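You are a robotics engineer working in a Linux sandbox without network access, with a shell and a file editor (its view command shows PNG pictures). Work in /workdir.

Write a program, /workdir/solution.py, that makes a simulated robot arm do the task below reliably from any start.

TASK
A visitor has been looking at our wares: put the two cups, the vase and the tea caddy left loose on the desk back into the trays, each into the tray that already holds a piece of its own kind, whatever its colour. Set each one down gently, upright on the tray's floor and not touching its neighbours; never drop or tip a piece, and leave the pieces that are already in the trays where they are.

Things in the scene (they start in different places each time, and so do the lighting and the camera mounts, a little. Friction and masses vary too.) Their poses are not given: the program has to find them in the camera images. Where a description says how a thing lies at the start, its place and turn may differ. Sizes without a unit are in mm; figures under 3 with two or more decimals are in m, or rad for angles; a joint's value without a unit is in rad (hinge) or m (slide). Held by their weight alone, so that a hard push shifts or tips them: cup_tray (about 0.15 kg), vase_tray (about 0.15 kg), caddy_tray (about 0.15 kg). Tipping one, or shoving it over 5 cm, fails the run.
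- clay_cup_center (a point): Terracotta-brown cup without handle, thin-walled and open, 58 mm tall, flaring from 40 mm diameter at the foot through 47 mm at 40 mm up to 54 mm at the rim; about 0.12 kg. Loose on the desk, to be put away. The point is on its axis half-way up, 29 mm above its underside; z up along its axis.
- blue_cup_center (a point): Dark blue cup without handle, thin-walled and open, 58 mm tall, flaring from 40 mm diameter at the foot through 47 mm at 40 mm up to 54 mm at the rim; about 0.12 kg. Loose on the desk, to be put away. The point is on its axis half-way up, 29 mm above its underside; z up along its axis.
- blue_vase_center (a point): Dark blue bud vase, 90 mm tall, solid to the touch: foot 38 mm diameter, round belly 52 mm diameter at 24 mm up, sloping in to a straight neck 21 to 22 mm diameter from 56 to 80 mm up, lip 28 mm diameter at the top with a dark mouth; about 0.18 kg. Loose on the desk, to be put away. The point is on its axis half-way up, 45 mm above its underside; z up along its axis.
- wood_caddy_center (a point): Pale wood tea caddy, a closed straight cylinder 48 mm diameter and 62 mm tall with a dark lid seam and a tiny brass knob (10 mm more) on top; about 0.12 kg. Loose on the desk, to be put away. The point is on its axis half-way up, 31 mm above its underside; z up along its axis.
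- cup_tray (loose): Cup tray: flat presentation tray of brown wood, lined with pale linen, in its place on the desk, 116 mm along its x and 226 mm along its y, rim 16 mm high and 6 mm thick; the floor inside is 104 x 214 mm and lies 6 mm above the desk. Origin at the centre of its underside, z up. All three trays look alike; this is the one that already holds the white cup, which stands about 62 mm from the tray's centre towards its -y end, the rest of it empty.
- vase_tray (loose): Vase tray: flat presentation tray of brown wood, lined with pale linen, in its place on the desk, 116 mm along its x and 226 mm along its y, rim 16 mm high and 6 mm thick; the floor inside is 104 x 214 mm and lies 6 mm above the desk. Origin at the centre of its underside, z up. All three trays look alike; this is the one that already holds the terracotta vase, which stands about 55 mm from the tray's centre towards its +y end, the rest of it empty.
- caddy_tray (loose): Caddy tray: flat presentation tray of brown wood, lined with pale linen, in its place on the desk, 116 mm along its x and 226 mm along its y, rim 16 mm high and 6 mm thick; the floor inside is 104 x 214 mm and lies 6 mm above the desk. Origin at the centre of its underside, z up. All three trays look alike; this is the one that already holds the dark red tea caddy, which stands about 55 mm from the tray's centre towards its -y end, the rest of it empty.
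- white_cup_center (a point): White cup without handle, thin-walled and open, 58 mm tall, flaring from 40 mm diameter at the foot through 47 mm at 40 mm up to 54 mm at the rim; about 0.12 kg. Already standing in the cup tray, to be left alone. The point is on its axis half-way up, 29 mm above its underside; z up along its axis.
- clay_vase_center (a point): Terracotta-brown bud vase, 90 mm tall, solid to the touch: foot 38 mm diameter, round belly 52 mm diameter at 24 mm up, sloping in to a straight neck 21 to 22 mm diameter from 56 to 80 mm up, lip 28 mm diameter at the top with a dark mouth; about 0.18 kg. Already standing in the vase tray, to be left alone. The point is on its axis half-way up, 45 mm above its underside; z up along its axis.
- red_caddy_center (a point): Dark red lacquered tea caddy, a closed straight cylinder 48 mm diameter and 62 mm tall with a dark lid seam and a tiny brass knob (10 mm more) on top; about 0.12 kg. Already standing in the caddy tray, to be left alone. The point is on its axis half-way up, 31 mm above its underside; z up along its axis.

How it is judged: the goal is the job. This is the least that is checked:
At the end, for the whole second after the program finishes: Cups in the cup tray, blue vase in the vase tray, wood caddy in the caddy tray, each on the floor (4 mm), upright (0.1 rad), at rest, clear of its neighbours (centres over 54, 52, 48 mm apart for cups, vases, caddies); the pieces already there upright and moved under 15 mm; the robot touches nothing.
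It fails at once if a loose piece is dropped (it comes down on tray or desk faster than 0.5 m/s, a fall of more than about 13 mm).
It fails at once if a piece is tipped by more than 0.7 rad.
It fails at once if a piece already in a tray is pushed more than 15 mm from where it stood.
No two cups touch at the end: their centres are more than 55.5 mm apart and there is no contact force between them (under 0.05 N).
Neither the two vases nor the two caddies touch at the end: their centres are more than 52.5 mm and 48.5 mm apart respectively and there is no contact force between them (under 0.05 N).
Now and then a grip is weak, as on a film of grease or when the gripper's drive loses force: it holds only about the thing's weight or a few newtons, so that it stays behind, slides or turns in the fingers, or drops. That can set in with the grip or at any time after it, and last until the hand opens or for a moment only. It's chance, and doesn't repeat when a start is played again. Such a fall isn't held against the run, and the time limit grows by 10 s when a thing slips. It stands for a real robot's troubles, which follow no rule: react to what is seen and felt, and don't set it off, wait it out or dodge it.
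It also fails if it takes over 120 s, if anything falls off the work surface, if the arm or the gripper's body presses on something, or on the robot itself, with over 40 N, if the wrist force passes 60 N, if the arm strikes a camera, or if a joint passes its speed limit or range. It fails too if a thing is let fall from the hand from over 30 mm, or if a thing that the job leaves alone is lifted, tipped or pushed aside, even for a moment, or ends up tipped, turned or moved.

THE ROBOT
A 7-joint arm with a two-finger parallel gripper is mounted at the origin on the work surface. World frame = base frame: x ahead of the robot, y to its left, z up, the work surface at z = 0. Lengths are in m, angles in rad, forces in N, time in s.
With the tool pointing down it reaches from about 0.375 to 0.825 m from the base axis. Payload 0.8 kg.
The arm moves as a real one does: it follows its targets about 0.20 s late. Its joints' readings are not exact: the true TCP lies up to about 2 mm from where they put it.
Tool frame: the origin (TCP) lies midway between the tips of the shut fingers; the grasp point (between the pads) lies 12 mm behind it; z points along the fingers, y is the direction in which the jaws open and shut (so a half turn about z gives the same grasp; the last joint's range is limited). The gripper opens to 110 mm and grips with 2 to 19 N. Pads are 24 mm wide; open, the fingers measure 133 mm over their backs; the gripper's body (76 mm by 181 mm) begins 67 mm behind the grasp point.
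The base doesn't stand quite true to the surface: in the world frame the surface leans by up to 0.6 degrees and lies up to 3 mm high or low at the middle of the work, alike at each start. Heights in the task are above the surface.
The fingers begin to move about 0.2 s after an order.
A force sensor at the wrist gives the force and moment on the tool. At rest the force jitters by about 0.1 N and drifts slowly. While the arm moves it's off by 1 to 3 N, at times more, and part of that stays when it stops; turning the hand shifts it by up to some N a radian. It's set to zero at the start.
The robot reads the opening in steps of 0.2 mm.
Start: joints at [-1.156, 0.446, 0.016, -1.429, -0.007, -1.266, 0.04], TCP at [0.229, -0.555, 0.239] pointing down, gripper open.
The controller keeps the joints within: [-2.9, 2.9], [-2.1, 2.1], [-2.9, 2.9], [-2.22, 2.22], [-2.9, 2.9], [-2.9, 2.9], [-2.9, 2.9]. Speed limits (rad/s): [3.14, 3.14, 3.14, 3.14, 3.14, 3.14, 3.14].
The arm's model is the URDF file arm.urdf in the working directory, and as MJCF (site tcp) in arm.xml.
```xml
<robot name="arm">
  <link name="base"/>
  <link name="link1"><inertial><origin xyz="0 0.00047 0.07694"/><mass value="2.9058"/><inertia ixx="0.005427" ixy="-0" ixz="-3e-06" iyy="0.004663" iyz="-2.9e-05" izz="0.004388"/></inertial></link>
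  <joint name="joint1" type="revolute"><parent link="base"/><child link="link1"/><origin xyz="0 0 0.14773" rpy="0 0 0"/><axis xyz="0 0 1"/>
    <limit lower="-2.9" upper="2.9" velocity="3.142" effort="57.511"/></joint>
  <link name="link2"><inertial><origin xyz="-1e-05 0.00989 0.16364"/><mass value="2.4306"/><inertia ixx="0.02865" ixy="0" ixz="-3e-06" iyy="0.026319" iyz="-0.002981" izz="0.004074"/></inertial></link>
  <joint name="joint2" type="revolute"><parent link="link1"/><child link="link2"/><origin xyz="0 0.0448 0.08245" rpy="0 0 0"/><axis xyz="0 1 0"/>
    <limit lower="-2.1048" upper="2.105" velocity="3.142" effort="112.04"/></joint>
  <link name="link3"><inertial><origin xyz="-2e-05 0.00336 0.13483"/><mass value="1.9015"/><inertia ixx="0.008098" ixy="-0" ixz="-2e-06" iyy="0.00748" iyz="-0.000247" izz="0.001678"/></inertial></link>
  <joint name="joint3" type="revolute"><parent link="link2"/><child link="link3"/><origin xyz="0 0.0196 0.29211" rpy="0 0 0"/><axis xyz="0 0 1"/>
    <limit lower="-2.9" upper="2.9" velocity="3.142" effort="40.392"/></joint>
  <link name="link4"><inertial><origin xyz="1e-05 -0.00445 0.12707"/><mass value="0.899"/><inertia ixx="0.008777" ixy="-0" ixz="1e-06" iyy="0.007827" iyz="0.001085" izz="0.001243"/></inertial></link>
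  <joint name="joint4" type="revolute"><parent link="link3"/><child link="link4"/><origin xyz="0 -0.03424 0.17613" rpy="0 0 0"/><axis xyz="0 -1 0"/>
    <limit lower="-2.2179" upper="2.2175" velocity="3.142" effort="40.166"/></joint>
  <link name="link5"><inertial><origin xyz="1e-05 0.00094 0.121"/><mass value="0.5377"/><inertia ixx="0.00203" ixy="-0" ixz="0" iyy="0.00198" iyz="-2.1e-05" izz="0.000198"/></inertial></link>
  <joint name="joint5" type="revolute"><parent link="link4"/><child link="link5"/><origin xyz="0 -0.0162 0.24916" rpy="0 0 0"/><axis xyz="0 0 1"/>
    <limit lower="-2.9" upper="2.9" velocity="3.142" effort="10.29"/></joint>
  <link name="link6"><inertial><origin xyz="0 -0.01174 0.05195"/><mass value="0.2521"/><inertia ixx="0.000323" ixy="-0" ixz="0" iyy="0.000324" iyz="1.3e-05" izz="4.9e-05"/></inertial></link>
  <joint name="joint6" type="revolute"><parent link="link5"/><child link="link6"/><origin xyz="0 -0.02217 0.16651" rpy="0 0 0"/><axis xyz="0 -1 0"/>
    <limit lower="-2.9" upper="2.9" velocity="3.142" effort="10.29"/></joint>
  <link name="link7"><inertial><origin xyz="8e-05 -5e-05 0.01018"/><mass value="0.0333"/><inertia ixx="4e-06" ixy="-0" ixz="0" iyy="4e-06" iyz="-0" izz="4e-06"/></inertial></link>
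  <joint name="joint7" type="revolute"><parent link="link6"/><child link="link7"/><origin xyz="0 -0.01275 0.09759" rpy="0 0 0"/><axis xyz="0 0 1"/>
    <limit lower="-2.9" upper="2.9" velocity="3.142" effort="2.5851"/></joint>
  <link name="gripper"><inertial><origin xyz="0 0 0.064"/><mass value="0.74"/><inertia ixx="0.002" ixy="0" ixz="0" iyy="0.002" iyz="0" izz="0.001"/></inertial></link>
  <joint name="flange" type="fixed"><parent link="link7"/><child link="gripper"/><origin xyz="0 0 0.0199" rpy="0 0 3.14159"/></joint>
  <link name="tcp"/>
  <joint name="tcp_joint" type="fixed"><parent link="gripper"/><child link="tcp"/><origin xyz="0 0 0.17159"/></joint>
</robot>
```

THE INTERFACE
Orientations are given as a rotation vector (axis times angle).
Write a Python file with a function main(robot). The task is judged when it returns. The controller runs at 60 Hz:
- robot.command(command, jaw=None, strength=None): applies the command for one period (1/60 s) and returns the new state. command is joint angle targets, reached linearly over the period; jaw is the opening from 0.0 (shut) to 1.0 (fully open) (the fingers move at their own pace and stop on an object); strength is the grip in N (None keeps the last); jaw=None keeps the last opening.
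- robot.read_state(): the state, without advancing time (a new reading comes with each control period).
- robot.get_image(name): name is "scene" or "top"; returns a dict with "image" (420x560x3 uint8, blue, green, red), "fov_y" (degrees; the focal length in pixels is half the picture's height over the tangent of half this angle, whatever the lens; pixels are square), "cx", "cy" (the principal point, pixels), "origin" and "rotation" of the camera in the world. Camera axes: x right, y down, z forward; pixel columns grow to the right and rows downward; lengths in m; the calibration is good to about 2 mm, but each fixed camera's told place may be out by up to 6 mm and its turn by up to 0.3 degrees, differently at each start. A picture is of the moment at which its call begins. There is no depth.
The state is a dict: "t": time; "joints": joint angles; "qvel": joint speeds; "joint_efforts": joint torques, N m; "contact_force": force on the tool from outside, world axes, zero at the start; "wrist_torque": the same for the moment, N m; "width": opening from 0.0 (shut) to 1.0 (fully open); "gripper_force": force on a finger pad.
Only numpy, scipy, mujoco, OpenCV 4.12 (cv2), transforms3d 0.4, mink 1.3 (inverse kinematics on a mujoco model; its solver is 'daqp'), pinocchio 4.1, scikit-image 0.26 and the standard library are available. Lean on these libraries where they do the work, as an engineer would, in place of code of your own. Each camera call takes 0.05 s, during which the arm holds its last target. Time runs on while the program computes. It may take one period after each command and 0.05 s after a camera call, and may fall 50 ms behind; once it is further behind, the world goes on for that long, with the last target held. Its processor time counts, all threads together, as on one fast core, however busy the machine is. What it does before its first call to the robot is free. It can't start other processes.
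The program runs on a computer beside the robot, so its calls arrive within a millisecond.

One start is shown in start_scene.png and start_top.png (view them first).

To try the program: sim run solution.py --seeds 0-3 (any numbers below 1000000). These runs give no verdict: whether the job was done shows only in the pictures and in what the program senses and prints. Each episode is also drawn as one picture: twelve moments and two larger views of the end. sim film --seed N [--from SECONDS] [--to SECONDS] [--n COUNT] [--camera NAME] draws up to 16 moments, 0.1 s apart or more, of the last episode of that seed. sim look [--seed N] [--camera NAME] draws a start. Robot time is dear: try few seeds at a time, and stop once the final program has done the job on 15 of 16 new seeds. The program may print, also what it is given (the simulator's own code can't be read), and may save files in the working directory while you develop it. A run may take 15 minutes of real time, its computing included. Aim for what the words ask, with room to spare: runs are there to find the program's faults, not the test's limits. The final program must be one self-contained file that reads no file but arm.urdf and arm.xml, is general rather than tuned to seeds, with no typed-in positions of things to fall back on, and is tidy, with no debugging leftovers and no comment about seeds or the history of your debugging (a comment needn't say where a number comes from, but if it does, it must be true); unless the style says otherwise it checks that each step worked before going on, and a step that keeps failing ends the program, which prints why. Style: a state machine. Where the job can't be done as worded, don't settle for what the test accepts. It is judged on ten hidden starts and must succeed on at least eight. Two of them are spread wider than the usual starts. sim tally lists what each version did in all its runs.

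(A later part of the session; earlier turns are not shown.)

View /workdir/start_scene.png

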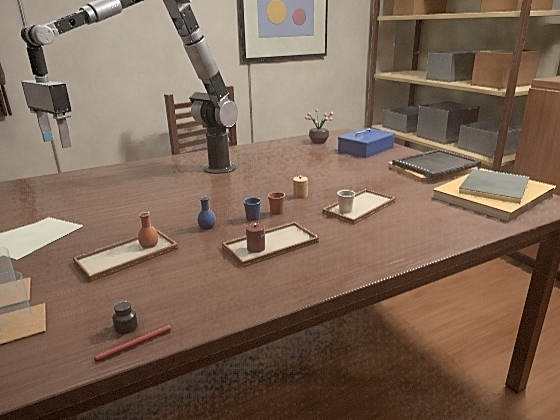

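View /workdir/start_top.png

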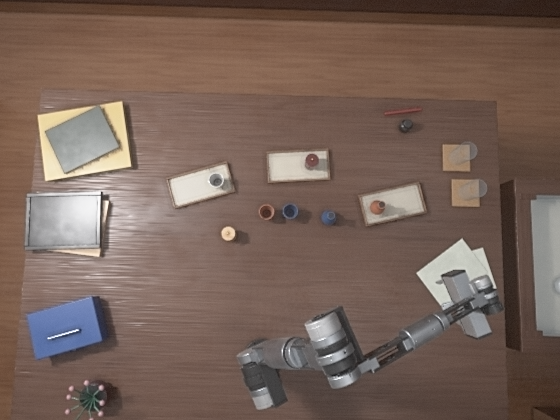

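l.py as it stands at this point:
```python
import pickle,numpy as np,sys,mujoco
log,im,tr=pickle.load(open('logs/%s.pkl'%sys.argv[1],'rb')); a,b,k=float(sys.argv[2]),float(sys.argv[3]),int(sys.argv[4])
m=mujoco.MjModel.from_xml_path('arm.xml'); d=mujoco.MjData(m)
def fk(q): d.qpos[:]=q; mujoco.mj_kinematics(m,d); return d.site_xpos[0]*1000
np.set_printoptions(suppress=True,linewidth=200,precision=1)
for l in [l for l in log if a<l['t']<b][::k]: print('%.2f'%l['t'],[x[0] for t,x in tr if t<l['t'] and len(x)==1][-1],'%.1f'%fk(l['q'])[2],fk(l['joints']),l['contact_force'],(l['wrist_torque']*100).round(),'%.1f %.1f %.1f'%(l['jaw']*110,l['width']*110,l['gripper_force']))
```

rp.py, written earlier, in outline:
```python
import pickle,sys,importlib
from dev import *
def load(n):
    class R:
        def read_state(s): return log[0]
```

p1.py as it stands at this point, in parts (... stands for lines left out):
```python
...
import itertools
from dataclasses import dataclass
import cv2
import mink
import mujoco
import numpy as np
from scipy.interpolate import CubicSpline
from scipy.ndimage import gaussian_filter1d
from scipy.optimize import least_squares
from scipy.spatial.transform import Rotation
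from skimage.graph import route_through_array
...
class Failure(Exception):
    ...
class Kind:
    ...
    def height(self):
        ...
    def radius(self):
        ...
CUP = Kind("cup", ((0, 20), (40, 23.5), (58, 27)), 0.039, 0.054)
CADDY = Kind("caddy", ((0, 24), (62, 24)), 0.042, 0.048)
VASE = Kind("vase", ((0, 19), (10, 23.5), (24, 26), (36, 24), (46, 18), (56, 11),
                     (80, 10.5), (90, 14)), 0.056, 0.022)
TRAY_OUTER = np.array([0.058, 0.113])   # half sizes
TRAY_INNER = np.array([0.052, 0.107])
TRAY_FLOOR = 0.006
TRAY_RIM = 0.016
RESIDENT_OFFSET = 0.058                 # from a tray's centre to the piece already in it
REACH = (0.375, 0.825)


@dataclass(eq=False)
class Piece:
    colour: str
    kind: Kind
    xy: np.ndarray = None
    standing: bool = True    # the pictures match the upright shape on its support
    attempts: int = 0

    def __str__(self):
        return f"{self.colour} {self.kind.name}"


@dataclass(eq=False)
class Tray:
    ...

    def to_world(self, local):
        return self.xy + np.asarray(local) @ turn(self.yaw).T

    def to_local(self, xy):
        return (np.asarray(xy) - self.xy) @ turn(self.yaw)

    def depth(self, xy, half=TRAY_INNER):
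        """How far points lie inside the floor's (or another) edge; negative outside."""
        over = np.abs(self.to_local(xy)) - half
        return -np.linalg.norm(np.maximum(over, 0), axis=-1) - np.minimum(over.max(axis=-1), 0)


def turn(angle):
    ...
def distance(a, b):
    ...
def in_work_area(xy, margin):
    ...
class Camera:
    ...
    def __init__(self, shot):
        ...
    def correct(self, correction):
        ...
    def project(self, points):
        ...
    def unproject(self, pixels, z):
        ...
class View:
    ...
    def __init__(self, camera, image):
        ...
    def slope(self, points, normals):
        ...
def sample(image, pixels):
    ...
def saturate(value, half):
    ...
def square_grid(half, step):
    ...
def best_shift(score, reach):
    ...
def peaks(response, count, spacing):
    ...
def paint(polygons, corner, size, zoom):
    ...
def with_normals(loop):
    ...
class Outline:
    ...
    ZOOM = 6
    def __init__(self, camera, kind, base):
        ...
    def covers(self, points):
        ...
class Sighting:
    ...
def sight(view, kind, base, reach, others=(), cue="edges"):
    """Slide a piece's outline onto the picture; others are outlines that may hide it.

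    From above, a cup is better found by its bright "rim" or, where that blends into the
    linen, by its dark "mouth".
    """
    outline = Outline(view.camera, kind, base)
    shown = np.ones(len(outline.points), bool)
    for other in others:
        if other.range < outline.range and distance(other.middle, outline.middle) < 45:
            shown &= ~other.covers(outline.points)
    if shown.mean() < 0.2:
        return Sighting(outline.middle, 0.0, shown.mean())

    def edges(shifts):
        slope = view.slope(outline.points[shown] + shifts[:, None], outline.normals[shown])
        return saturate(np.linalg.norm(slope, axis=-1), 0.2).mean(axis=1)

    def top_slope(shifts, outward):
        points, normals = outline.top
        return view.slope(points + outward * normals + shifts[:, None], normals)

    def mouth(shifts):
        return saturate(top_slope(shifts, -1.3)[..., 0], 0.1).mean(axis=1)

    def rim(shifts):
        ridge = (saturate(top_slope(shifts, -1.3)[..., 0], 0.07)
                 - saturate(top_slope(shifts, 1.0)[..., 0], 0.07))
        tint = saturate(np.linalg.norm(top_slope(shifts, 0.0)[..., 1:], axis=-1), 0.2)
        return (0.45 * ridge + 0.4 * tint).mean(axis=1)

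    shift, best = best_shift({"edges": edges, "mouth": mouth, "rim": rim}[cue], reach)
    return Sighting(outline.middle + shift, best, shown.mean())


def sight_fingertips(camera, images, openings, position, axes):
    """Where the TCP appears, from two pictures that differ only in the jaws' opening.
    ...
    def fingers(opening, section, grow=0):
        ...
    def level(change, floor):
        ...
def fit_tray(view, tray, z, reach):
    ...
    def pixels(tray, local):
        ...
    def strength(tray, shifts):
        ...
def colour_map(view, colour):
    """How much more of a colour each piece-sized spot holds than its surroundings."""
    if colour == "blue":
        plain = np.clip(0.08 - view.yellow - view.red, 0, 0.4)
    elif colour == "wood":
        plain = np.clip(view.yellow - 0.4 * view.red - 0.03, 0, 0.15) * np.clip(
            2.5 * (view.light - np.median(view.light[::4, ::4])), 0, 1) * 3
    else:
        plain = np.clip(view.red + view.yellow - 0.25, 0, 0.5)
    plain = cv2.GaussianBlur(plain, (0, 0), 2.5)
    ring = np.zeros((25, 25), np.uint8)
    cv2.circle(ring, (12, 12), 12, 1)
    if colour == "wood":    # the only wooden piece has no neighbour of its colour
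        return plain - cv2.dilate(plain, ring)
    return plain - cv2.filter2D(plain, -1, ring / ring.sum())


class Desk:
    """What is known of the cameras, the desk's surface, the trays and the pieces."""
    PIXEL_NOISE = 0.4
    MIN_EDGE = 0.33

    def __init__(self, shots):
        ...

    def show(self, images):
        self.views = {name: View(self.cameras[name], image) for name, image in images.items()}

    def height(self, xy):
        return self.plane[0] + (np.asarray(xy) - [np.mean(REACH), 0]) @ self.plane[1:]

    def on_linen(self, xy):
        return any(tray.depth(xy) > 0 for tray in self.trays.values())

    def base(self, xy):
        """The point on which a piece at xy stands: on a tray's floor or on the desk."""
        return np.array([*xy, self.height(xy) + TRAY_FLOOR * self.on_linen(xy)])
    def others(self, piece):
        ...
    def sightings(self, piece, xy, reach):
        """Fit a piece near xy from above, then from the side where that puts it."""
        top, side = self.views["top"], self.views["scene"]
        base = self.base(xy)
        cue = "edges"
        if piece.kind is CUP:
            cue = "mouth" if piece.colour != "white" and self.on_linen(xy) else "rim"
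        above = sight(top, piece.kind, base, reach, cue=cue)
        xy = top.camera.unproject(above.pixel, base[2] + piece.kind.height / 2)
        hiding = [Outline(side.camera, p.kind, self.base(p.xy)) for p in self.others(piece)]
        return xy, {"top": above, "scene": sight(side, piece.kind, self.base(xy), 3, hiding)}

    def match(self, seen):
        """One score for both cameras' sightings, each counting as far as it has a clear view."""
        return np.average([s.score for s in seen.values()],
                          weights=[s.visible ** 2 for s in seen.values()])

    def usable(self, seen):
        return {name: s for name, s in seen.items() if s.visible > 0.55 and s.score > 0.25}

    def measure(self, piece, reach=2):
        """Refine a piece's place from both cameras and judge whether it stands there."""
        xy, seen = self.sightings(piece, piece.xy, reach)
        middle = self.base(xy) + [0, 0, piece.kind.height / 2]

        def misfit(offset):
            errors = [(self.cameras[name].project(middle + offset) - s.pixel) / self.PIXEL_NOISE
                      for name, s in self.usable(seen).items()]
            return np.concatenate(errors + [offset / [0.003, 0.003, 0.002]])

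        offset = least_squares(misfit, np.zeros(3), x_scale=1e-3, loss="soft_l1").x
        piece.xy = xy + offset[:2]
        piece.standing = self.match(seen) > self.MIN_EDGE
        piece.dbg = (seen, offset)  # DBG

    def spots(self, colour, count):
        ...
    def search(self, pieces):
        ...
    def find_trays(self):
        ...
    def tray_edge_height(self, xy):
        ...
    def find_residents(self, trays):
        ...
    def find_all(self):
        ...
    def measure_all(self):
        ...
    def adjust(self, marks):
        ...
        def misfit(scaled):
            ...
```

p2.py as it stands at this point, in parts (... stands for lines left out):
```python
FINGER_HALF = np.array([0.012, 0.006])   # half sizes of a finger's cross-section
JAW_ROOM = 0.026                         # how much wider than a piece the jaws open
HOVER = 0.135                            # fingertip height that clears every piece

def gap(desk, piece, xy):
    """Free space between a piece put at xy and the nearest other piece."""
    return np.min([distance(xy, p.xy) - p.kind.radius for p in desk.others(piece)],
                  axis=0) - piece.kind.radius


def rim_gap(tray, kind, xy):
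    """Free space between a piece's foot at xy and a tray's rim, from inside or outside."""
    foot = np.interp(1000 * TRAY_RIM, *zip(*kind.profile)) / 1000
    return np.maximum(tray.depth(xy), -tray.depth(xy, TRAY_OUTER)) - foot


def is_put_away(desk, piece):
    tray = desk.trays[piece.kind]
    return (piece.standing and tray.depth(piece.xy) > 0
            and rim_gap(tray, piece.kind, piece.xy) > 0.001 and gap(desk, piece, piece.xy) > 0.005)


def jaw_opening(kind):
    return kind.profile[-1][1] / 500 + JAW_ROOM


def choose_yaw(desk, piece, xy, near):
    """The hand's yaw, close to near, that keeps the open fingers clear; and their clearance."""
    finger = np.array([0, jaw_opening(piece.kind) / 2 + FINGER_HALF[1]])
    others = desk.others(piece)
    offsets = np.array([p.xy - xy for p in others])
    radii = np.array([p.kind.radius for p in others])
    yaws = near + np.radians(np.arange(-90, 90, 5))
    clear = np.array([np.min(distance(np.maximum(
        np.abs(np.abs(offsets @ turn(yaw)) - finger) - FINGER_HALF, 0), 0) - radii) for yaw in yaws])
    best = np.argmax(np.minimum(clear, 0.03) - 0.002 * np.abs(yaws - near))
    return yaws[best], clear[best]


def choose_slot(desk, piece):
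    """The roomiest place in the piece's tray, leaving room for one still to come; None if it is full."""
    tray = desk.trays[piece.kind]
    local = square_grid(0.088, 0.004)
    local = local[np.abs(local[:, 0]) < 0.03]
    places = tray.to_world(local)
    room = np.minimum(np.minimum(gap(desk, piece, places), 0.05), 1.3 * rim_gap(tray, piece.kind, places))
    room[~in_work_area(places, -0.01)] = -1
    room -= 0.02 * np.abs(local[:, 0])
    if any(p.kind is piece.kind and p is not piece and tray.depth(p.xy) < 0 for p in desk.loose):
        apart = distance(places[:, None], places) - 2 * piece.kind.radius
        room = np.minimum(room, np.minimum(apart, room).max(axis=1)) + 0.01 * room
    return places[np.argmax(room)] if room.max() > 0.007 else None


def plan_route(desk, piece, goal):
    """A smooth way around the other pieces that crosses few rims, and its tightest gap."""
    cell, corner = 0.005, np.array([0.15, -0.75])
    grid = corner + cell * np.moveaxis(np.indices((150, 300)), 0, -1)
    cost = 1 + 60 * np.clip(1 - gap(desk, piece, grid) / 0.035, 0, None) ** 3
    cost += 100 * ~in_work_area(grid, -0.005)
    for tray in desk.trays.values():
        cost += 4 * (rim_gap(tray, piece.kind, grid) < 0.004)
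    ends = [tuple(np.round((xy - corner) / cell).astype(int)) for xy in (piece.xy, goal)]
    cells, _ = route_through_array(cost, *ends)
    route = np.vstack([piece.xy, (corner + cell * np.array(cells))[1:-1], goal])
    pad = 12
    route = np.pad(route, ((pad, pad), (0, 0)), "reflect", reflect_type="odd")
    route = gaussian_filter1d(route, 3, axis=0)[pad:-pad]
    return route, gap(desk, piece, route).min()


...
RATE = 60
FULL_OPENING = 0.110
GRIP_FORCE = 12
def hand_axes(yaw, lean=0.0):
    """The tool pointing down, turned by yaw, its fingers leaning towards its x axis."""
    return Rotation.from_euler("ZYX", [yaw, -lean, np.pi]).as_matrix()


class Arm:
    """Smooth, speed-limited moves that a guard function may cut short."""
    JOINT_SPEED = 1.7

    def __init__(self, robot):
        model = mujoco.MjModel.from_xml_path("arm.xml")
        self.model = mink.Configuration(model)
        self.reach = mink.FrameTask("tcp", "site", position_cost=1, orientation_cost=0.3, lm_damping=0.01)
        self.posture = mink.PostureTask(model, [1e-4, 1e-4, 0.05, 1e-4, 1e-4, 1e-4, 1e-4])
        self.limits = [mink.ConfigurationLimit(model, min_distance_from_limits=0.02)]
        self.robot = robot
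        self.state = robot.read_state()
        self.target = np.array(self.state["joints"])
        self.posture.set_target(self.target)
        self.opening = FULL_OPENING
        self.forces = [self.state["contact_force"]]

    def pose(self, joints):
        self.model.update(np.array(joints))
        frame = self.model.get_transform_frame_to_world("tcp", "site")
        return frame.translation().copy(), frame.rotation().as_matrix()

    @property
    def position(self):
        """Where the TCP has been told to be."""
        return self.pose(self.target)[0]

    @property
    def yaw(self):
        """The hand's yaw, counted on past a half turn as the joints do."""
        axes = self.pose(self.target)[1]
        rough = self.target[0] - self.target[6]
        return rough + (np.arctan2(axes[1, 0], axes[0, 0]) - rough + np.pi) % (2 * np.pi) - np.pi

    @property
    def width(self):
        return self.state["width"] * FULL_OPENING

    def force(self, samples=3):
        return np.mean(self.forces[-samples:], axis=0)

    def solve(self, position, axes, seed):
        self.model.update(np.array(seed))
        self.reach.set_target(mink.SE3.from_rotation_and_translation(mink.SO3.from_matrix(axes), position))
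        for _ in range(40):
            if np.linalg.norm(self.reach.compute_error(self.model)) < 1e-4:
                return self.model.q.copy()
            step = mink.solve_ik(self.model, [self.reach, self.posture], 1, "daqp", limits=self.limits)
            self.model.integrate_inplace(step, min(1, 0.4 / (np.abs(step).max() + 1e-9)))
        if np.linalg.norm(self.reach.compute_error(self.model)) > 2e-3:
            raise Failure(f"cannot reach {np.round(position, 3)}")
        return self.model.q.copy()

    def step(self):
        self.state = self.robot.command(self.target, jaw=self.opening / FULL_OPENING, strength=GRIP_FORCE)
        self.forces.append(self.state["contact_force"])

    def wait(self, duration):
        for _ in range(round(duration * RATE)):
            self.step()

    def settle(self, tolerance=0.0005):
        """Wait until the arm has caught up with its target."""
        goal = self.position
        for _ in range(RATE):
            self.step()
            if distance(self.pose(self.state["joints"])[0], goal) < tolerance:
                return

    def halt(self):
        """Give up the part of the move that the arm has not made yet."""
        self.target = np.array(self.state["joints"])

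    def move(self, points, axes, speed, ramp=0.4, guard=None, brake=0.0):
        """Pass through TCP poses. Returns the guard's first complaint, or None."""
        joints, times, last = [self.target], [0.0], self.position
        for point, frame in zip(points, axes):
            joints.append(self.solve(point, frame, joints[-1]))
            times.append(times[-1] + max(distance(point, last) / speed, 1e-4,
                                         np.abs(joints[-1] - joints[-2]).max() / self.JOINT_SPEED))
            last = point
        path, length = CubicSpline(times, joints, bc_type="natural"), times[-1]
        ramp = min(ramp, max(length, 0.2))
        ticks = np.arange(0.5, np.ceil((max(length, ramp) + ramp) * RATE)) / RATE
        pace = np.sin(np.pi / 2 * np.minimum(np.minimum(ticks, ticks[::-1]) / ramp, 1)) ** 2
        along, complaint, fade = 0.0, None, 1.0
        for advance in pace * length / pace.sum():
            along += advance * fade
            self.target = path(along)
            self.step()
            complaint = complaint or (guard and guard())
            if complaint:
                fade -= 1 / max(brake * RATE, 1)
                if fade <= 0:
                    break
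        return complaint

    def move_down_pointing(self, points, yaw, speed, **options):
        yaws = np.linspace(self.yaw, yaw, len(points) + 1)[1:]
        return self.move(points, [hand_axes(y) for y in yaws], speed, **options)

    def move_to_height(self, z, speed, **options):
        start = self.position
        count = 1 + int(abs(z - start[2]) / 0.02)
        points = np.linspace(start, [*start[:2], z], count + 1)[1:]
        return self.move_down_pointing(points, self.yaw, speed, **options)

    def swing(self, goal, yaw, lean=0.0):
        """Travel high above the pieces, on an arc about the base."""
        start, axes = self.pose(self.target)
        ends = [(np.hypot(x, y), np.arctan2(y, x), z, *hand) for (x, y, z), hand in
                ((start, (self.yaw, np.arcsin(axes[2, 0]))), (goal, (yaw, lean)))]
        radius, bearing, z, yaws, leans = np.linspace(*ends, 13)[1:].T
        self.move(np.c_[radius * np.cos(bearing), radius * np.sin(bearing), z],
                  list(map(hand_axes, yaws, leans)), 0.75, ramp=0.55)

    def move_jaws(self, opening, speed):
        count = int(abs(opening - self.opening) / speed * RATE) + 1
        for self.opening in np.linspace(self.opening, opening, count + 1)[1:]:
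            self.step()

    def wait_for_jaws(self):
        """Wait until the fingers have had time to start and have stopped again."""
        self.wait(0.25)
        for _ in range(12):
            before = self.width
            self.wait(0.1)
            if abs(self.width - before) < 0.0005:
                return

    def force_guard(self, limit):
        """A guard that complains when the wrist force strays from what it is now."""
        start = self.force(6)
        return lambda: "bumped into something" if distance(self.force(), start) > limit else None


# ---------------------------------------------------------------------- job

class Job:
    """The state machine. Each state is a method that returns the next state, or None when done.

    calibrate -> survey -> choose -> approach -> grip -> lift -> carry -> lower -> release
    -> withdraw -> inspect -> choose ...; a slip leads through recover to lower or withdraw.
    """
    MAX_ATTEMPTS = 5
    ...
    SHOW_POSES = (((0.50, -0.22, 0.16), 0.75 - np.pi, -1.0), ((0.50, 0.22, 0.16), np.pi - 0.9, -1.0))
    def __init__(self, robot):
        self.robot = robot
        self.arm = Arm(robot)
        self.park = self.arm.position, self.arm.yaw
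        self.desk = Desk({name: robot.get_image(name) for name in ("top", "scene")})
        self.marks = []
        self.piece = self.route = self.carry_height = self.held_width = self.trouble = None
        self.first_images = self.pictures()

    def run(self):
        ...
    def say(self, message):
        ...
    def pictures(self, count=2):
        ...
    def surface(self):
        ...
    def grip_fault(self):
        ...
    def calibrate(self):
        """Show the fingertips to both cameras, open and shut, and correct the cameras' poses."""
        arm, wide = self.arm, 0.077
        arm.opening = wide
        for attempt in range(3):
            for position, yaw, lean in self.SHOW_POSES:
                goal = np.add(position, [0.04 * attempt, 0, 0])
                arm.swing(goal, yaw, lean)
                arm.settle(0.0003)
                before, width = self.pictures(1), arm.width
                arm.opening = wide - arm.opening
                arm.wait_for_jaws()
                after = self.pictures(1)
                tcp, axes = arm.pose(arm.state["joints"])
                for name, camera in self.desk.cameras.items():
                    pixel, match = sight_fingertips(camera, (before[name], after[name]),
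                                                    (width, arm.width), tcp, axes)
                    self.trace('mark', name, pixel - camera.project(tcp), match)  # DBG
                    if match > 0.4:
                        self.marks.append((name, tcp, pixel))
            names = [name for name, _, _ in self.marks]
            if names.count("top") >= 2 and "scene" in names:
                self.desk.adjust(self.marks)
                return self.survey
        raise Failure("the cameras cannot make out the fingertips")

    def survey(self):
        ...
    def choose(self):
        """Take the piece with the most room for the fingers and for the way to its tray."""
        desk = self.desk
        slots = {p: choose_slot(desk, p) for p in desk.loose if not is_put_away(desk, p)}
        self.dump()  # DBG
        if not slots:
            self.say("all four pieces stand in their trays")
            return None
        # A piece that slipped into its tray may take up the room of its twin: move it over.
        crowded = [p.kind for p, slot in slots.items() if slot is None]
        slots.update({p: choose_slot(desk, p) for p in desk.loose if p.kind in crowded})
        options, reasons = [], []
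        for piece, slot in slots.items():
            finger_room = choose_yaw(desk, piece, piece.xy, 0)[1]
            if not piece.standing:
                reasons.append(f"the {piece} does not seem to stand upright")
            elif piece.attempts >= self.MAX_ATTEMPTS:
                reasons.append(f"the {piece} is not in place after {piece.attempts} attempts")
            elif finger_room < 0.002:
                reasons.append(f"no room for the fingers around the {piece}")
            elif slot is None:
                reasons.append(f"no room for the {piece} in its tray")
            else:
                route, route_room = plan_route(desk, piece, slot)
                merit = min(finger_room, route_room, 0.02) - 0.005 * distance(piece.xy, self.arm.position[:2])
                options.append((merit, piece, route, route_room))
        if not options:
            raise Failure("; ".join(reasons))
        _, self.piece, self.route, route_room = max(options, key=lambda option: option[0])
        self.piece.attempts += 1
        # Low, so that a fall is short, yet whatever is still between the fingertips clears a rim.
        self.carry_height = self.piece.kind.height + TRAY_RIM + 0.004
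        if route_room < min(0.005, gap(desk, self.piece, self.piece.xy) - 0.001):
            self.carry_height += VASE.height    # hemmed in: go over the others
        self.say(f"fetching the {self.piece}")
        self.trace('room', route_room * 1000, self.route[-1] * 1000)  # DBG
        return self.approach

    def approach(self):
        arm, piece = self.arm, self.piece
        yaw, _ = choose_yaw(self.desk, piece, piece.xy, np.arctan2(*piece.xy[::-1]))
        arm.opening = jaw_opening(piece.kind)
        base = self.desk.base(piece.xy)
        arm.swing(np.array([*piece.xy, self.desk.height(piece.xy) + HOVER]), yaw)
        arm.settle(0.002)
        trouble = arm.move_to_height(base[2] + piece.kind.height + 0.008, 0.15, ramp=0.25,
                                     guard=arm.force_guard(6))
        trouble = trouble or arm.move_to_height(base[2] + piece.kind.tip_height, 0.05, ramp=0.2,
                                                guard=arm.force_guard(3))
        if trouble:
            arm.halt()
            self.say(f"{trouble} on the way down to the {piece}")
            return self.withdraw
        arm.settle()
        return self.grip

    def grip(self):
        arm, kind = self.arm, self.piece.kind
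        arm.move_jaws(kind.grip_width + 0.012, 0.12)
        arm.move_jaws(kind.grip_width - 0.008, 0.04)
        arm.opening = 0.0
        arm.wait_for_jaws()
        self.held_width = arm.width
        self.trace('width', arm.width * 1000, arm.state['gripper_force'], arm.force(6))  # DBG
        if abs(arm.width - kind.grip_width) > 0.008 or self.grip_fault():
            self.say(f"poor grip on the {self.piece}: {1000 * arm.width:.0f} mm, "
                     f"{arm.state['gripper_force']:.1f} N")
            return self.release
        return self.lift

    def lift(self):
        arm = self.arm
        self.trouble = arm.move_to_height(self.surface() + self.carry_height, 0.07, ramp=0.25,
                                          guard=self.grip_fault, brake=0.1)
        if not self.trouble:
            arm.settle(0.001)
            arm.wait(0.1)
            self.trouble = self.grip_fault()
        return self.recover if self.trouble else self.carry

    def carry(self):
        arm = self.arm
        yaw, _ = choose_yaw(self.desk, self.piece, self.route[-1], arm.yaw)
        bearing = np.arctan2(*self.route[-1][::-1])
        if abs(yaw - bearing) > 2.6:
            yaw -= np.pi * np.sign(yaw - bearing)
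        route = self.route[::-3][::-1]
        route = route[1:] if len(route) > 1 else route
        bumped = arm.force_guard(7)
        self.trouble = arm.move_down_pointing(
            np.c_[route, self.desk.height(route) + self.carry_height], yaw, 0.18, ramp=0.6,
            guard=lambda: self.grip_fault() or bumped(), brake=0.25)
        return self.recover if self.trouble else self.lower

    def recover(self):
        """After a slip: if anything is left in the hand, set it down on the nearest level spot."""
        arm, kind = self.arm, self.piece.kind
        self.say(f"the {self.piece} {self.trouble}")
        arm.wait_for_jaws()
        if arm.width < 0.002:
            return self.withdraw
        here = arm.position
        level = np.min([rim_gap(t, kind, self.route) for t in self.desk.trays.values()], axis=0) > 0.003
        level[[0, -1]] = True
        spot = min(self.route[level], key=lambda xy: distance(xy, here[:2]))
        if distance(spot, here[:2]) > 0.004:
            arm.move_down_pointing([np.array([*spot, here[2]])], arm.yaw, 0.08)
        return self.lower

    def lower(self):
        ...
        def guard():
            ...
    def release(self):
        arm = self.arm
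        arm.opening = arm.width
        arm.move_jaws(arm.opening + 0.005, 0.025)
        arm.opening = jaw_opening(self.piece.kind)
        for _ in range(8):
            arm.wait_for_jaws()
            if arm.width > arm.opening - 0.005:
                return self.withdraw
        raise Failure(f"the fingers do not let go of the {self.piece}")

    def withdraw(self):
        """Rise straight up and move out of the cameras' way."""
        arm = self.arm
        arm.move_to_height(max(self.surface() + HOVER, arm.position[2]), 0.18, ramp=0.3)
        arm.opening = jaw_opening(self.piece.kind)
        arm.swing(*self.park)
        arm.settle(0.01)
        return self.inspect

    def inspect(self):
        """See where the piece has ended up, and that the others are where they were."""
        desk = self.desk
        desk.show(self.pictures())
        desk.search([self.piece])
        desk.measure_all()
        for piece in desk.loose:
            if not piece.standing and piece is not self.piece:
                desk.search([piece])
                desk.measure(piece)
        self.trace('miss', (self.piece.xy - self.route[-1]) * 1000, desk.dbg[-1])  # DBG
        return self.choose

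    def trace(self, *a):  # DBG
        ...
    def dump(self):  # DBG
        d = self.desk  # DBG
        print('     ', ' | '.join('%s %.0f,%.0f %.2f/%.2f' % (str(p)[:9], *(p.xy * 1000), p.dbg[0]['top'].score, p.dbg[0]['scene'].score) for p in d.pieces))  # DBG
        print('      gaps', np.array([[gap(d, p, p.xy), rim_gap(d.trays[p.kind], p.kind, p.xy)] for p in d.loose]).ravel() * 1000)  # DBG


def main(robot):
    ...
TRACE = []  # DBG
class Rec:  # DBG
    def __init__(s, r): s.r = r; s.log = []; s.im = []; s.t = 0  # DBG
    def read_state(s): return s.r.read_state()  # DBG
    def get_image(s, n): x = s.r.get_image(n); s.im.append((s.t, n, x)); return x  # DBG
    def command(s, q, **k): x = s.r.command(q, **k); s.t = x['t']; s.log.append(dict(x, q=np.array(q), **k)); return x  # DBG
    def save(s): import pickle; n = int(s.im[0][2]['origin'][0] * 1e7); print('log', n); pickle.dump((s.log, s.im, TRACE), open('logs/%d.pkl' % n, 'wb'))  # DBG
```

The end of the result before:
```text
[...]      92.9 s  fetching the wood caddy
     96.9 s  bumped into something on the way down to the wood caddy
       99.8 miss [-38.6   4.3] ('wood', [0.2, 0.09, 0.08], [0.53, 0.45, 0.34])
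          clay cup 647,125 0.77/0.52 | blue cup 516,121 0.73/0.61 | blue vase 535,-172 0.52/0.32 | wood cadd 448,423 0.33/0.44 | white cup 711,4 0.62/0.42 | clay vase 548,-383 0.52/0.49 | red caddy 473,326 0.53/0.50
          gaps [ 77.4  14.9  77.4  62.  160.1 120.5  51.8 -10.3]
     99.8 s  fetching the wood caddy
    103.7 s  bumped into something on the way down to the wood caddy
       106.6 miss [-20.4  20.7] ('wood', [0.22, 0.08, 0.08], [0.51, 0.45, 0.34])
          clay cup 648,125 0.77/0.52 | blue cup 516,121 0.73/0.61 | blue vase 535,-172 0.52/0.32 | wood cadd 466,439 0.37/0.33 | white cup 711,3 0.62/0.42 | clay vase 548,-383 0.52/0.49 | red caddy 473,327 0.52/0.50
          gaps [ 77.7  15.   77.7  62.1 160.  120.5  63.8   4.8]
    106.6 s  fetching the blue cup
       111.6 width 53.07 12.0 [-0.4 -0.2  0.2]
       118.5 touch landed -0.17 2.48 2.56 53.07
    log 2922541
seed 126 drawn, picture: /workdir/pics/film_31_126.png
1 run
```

```bash
cd /workdir; python l.py 2922541 27.4 31.2 6; python l.py 2922541 57 58.4 4; cat > v4.py <<'E'
import pickle,cv2,numpy as np,sys
log,im,tr=pickle.load(open('logs/%s.pkl'%sys.argv[1],'rb')); rows=[]
for T in map(float,sys.argv[2:]):
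    g=lambda n:min([x for x in im if x[1]==n],key=lambda x:abs(x[0]-T))[2]['image']
    rows.append(cv2.resize(np.hstack([g('top')[140:260,130:430],g('scene')[150:270,100:420]]),None,fx=3,fy=3,interpolation=cv2.INTER_CUBIC))
cv2.imwrite('z.png',np.vstack(rows))
E
python v4.py 2922541 34 60 100 106
```

View /workdir/z.png

```text
27.41 carry 80.7 [353.9 330.4  82. ] [-0.   0.2 -1. ] [0. 2. 0.] 0.0 47.9 12.0
27.51 carry 80.6 [357.8 347.5  81.9] [-0.3  0.1 -1.6] [ 1.  2. -1.] 0.0 47.9 12.0
27.61 carry 80.5 [364.8 363.8  81.9] [-0.7 -0.8 -1.4] [0. 2. 1.] 0.0 47.9 12.0
27.71 carry 80.4 [372.9 379.7  81.8] [-0.1 -0.6 -1.6] [-0.  1.  1.] 0.0 47.9 12.0
27.81 carry 80.4 [382.6 394.5  81.7] [-0.6  0.3 -1.8] [3. 4. 0.] 0.0 47.9 12.0
27.91 carry 80.4 [394.8 406.4  81.7] [-1.3  0.8 -1.2] [4. 2. 1.] 0.0 47.9 12.0
28.01 carry 80.4 [409.9 412.9  81.7] [ 0.3 -0.  -0.8] [ 4.  2. -0.] 0.0 47.9 12.0
28.11 carry 80.4 [425.4 415.   81.7] [ 1.1 -0.2 -1.1] [ 1. -4. -0.] 0.0 47.9 12.0
28.21 recover 80.4 [437.3 415.2  81.6] [-0.  -0.2 -1.1] [ 1. -3. -1.] 0.0 47.9 12.0
28.31 recover 80.4 [444.3 414.7  81.3] [ 0.8 -0.6 -1.1] [-1. -4.  0.] 0.0 47.9 12.0
28.41 recover 80.4 [447.4 414.2  81. ] [-0.2 -0.1 -1.2] [-1. -2. -0.] 0.0 47.9 12.0
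28.51 recover 80.4 [448.9 413.9  80.8] [-0.1 -0.2 -0.8] [-0. -1. -0.] 0.0 47.9 12.0
28.61 recover 80.4 [449.6 413.8  80.6] [-0.1  0.2 -0.7] [ 1. -1. -1.] 0.0 47.9 12.0
28.71 recover 80.4 [450.3 413.7  80.6] [-0.3  0.4 -1. ] [ 0.  1. -1.] 0.0 47.9 12.0
28.81 recover 80.4 [452.5 413.6  80.5] [-0.2  0.  -1.2] [-1.  2. -0.] 0.0 47.9 12.0
28.91 recover 80.4 [456.  413.5  80.5] [-0.2 -0.2 -1.2] [-0. -1. -1.] 0.0 47.9 12.0
29.01 lower 80.4 [458.7 413.3  80.4] [-0.1  0.1 -1.3] [-0. -2. -0.] 0.0 47.9 12.0
29.11 lower 80.4 [459.7 413.1  80.4] [ 0.  -0.1 -1.1] [ 1. -1.  2.] 0.0 47.9 12.0
29.21 lower 80.2 [460.  413.1  80.4] [-0.   0.1 -0.9] [1. 0. 0.] 0.0 47.9 12.0
29.31 lower 78.2 [460.1 413.1  80.4] [-0.1  0.1 -0.9] [1. 1. 1.] 0.0 47.9 12.0
29.41 lower 75.7 [460.  413.1  79.7] [-0.1 -0.2 -1.1] [-0.  2.  1.] 0.0 47.9 12.0
29.51 lower 73.2 [460.6 413.7  78.2] [-0.4  0.2 -1.1] [ 0.  1. -0.] 0.0 47.9 12.0
29.61 lower 70.7 [461.3 414.3  76.4] [-0.5 -0.2 -1.2] [-1.  0.  1.] 0.0 47.9 12.0
29.71 lower 68.2 [462.  414.9  74.5] [ 0.  -0.1 -1.2] [-0.  0. -1.] 0.0 47.9 12.0
29.81 lower 65.7 [462.1 415.1  72.1] [ 0.3 -0.1 -0.7] [2. 1. 0.] 0.0 47.9 12.0
29.91 lower 63.2 [461.3 414.3  68.9] [-0.1  0.3 -1.3] [1. 2. 1.] 0.0 47.9 12.0
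30.01 lower 60.8 [460.8 413.8  65.9] [-0.2 -0.  -0.9] [-0.  0. -1.] 0.0 47.9 12.0
30.11 lower 58.3 [460.5 413.5  63.2] [-0.3  0.3 -0.9] [ 0. -1.  0.] 0.0 47.9 12.0
30.21 lower 55.8 [460.3 413.4  60.6] [-0.2  0.1 -1. ] [-1. -1.  0.] 0.0 47.9 12.0
30.31 lower 53.3 [460.3 413.3  58.1] [ 0.3  0.1 -1.1] [-1. -1.  1.] 0.0 47.9 12.0
30.41 lower 56.9 [460.7 413.1  56.6] [-0.5 -1.8  7.7] [-37.  32.   5.] 0.0 47.9 12.0
30.51 lower 56.9 [460.9 413.1  56.6] [-0.5 -1.2  6.8] [-27.  33.   3.] 0.0 47.9 12.0
30.61 lower 56.9 [460.9 413.2  56.6] [-0.5 -1.1  6.8] [-29.  33.   4.] 0.0 47.9 12.0
30.71 release 56.9 [460.9 413.1  56.6] [-0.2 -0.8  6.6] [-21.  27.   3.] 49.1 47.9 12.0
30.81 release 56.9 [460.9 413.2  56.6] [-0.  -0.6  6.5] [-17.  23.   2.] 51.6 47.9 12.0
30.91 release 56.9 [460.7 413.1  56.4] [-0.2 -0.1 -0.8] [-3. -1.  0.] 74.0 48.3 0.1
31.01 release 56.9 [460.7 413.1  56.4] [0.1 0.1 0.5] [ 2. -1. -0.] 74.0 50.6 0.0
31.11 release 56.9 [460.7 413.   56.4] [ 0.2 -0.1  0.5] [-1. -1.  0.] 74.0 55.6 0.0
57.02 carry 111.3 [566.1   2.1 111.7] [-0.3 -0.  -1.6] [1. 1. 1.] 0.0 21.4 11.6
57.08 carry 111.4 [565.9  -9.8 111.7] [ 0.2 -0.3 -1.9] [ 1. -0.  0.] 0.0 21.4 11.6
57.15 carry 111.5 [565.6 -21.7 111.7] [-0.2 -0.8 -1.7] [ 0. -0. -0.] 0.0 21.4 11.6
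57.22 carry 111.6 [565.  -33.6 111.7] [ 0.1 -0.3 -2.5] [ 1. -2.  1.] 0.0 21.4 11.6
57.28 carry 111.6 [564.  -45.5 111.7] [ 0.  -0.4 -1.7] [ 1. -2. -1.] 33.4 21.4 11.6
57.35 carry 111.7 [562.5 -57.4 111.7] [-0.6 -1.1 -1.5] [-0.  3. -0.] 33.4 21.4 11.6
57.42 carry 111.8 [562.  -69.2 112.2] [-0.  -0.8 -2.2] [1. 1. 1.] 33.4 21.4 11.6
57.48 carry 111.9 [562.2 -81.1 112.6] [ 0.  -0.6 -2.3] [1. 2. 1.] 33.4 24.5 0.9
57.55 carry 111.9 [562.5 -93.  113.1] [ 0.3 -0.5 -0.3] [ 0.  0. -1.] 33.4 30.7 0.0
57.62 carry 111.9 [ 563.  -104.3  113.5] [ 0.3 -0.3 -0. ] [-2.  0. -0.] 0.0 32.8 0.0
57.68 carry 112.0 [ 563.5 -113.8  113.4] [ 0.1 -0.5  0. ] [-4. -1.  0.] 0.0 33.2 0.0
57.75 recover 112.0 [ 564.  -121.   113.1] [-0.5 -1.1  0.3] [-2. -1.  1.] 0.0 33.4 0.0
57.82 recover 112.0 [ 564.3 -125.4  112.7] [-0.2 -0.2  0.8] [-3.  0. -0.] 0.0 28.6 0.0
57.88 recover 112.0 [ 564.4 -127.6  112.4] [-0.3 -0.   0.3] [-1. -1. -0.] 0.0 20.1 0.0
57.95 recover 112.0 [ 564.6 -128.6  112.2] [-0.3  0.1  0.3] [-0. -0. -1.] 0.0 11.0 0.0
58.02 recover 112.0 [ 564.7 -129.   112.1] [-0.2 -0.2  0. ] [ 1. -0. -1.] 0.0 3.1 0.0
58.08 recover 112.0 [ 564.9 -129.1  112. ] [-0.   0.   0.2] [ 0.  0. -1.] 0.0 0.8 0.0
58.15 recover 112.0 [ 564.9 -129.2  112. ] [-0.  -0.1 -0. ] [ 0. -1.  0.] 0.0 0.4 0.0
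58.22 recover 112.0 [ 565.  -129.2  112. ] [-0.1 -0.2  0. ] [0. 1. 1.] 0.0 0.4 0.0
58.28 withdraw 112.0 [ 565.  -129.3  112. ] [-0.1 -0.3  0.1] [ 0. -1. -1.] 0.0 0.4 0.0
58.35 withdraw 114.2 [ 565.  -129.4  112. ] [-0.2 -0.1 -0. ] [ 1. -0.  1.] 0.0 0.4 0.0
```

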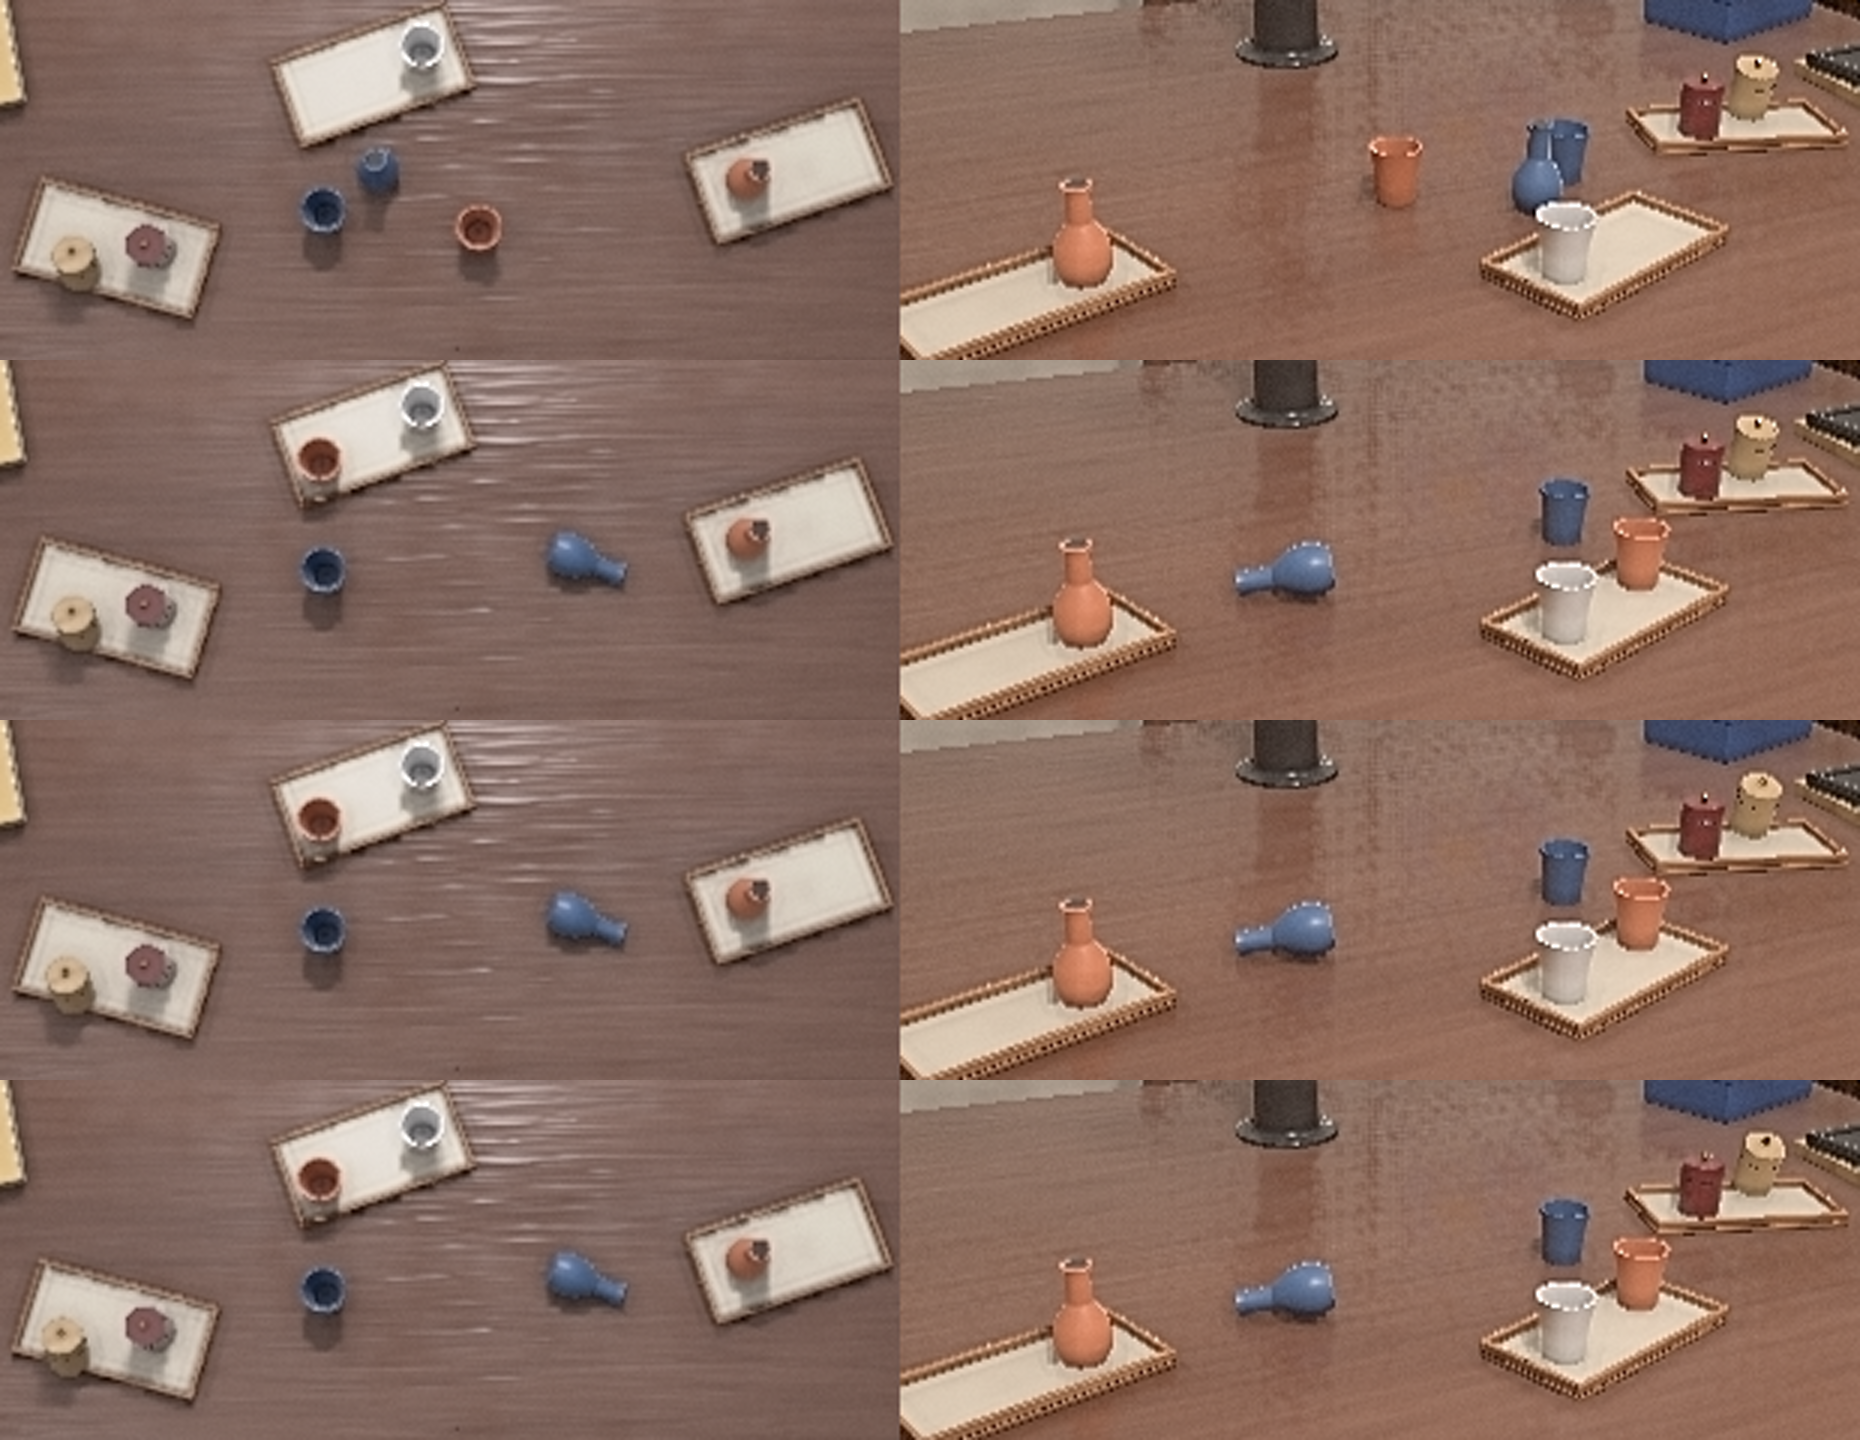

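```bash
cd /workdir; python - <<'E'
s=open('p1.py').read()
s=s.replace('''    standing: bool = True    # the pictures match the upright shape on its support
''','''    leaning: bool = False    # its foot rests on a tray's rim
    fallen: bool = False
''')
s=s.replace('''    def depth(self, xy, half=TRAY_INNER):''','''    def rim_gap(self, kind, xy):
        """Free space between the rim and the foot of a piece at xy, inside or outside."""
        foot = np.interp(1000 * TRAY_RIM, *zip(*kind.profile)) / 1000
        return np.maximum(self.depth(xy), -self.depth(xy, TRAY_OUTER)) - foot

    def depth(self, xy, half=TRAY_INNER):''')
s=s.replace('''linen, by its dark "mouth".''','''linen, by its dark "mouth". A caddy that leans still shows its "lid".''')
s=s.replace('''    def rim(shifts):''','''    def lid(shifts):
        return saturate(top_slope(shifts, 0.0) @ np.array([0, 0, -1]), 0.1).mean(axis=1)

    def rim(shifts):''').replace('''"mouth": mouth, "rim": rim}''','''"mouth": mouth, "lid": lid, "rim": rim}''')
s=s.replace('''        cue = "edges"
''','''        cue = "lid" if piece.kind is CADDY and piece.leaning else "edges"
''')
i=s.index("    def measure(self"); j=s.index("    def spots")
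s=s[:i]+'''    def measure(self, piece):
        """Refine a piece's place from both cameras; returns the sightings."""
        xy, seen = self.sightings(piece, piece.xy, 5 if piece.leaning else 2)
        middle = self.base(xy) + [0, 0, piece.kind.height / 2]

        def misfit(offset):
            errors = [(self.cameras[name].project(middle + offset) - s.pixel) / self.PIXEL_NOISE
                      for name, s in self.usable(seen).items()]
            return np.concatenate(errors + [offset / [0.003, 0.003, 0.002]])

        offset = least_squares(misfit, np.zeros(3), x_scale=1e-3, loss="soft_l1").x
        piece.xy = xy if piece.leaning else xy + offset[:2]
        piece.dbg = (seen, offset)  # DBG
        return seen

    def find_again(self, piece, expected):
        """Find a piece that has been handled. If it is not where expected, judge how it lies."""
        piece.leaning = piece.fallen = False
        self.search([piece])
        side = self.measure(piece)["scene"]
        if self.rim_gap(piece.kind, piece.xy) < 0:
            piece.leaning = True
            self.measure(piece)
        elif distance(piece.xy, expected) > 0.01:
            piece.fallen = side.visible > 0.55 and side.score < self.UPRIGHT_SCORE

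'''+s[j:]
s=s.replace("    MIN_EDGE = 0.33\n","    UPRIGHT_SCORE = 0.38\n")
s=s.replace('''    def on_linen(self, xy):''','''    def rim_gap(self, kind, xy):
        return np.min([tray.rim_gap(kind, xy) for tray in self.trays.values()], axis=0)

    def on_linen(self, xy):''')
open('p1.py','w').write(s)

s=open('p2.py').read()
i=s.index("def rim_gap("); j=s.index("def choose_slot")
s=s[:i]+'''def is_put_away(desk, piece):
    return (not piece.fallen and not piece.leaning and desk.trays[piece.kind].depth(piece.xy) > 0
            and gap(desk, piece, piece.xy) > 0.005)


def jaw_opening(piece):
    return piece.kind.profile[-1][1] / 500 + JAW_ROOM * (2 if piece.leaning else 1)


def choose_yaw(desk, piece, xy, near):
    """The hand's yaw, close to near, that keeps the open fingers clear; and their clearance."""
    finger = np.array([0, jaw_opening(piece) / 2 + FINGER_HALF[1]])
    others = desk.others(piece)
    offsets = np.array([p.xy - xy for p in others])
    radii = np.array([p.kind.radius for p in others])
    yaws = near + np.radians(np.arange(-90, 90, 5))
    clear = np.array([np.min(distance(np.maximum(
        np.abs(np.abs(offsets @ turn(yaw)) - finger) - FINGER_HALF, 0), 0) - radii) for yaw in yaws])
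    best = np.argmax(np.minimum(clear, 0.03) - 0.002 * np.abs(yaws - near))
    return yaws[best], clear[best]


'''+s[j:]
s=s.replace("rim_gap(tray, piece.kind, places)","tray.rim_gap(piece.kind, places)")
s=s.replace('''    for tray in desk.trays.values():
        cost += 4 * (rim_gap(tray, piece.kind, grid) < 0.004)
''','''    cost += 4 * (desk.rim_gap(piece.kind, grid) < 0.004)
''')
s=s.replace("jaw_opening(piece.kind)","jaw_opening(piece)").replace("jaw_opening(self.piece.kind)","jaw_opening(self.piece)")
s=s.replace('''            if not piece.standing:
                reasons.append(f"the {piece} does not seem to stand upright")''','''            if piece.fallen:
                reasons.append(f"the {piece} has fallen over")''')
s=s.replace("level = np.min([rim_gap(t, kind, self.route) for t in self.desk.trays.values()], axis=0) > 0.003","level = self.desk.rim_gap(kind, self.route) > 0.012")
s=s.replace('''        self.say(f"the {self.piece} {self.trouble}")
        arm.wait_for_jaws()
        if arm.width < 0.002:
            return self.withdraw
''','''        arm.wait_for_jaws()
        if arm.width < 0.002:
            self.say(f"the {self.piece} slid out of the fingers")
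            return self.withdraw
        self.say(f"the {self.piece} {self.trouble}: setting it down")
''')
s=s.replace('''        return self.lift

''','''        self.piece.leaning = False
        return self.lift

''',1)
s=s.replace("yaw, 0.18, ramp=0.6","yaw, 0.15, ramp=0.6")
s=s.replace('''        arm = self.arm
        arm.move_to_height(max(''','''        arm = self.arm
        self.left_at = arm.position[:2]
        arm.move_to_height(max(''').replace("self.held_width = self.trouble = None","None\n        self.held_width = self.trouble = self.left_at = None")
i=s.index("        desk.search([self.piece])"); j=s.index("        self.trace('miss'")
s=s[:i]+'''        desk.find_again(self.piece, self.left_at)
        before = {p: p.xy for p in desk.others(self.piece)}
        desk.measure_all()
        for piece, xy in before.items():
            if distance(piece.xy, xy) > 0.005:
                self.say(f"the {piece} seems to have moved")
                if piece in desk.loose:
                    desk.find_again(piece, xy)
'''+s[j:]
s=s.replace("rim_gap(d.trays[p.kind], p.kind, p.xy)","d.rim_gap(p.kind, p.xy)").replace("MAX_ATTEMPTS = 5","MAX_ATTEMPTS = 4")
open('p2.py','w').write(s)
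E
cat p1.py p2.py > dev.py; cat > rp4.py <<'E'
from rp import *
d,pic,N,tr=load('2922541'); log,im,_=pickle.load(open('logs/2922541.pkl','rb')); rows=[]
print([(p.xy*1000) for p in d.loose])
d.loose[0].xy=np.array([.648,.125])
for T,k in((34,3),(60,2),(100,3),(106,3)):
    i=min(range(14,N,4),key=lambda i:abs(im[i][0]-T)); d.show(pic(i)); p=d.loose[k]; d.find_again(p,np.zeros(2)); d.measure(p); print(T,p.xy*1000,p.leaning,p.fallen,[s.score for s in p.dbg[0].values()]); rows+=crops(d,pic(i),[p])
cv2.imwrite('z.png',np.hstack(rows))
E
python rp4.py
```

View /workdir/z.png

```text
[array([491.4, -61.2]), array([515.1, 119.5]), array([566.8,  58.6]), array([ 371.6, -236. ])]
34 [461.9 410.2] True False [np.float64(0.3652489431685769), np.float64(0.4577084577737541)]
60 [ 534.3 -171.5] False True [np.float64(0.5226168665376304), np.float64(0.3164259065918748)]
100 [461.7 417.2] True False [np.float64(0.36529517978626813), np.float64(0.4340014389330355)]
106 [466.1 439.1] False True [np.float64(0.37363775487582734), np.float64(0.32776348165632013)]
```

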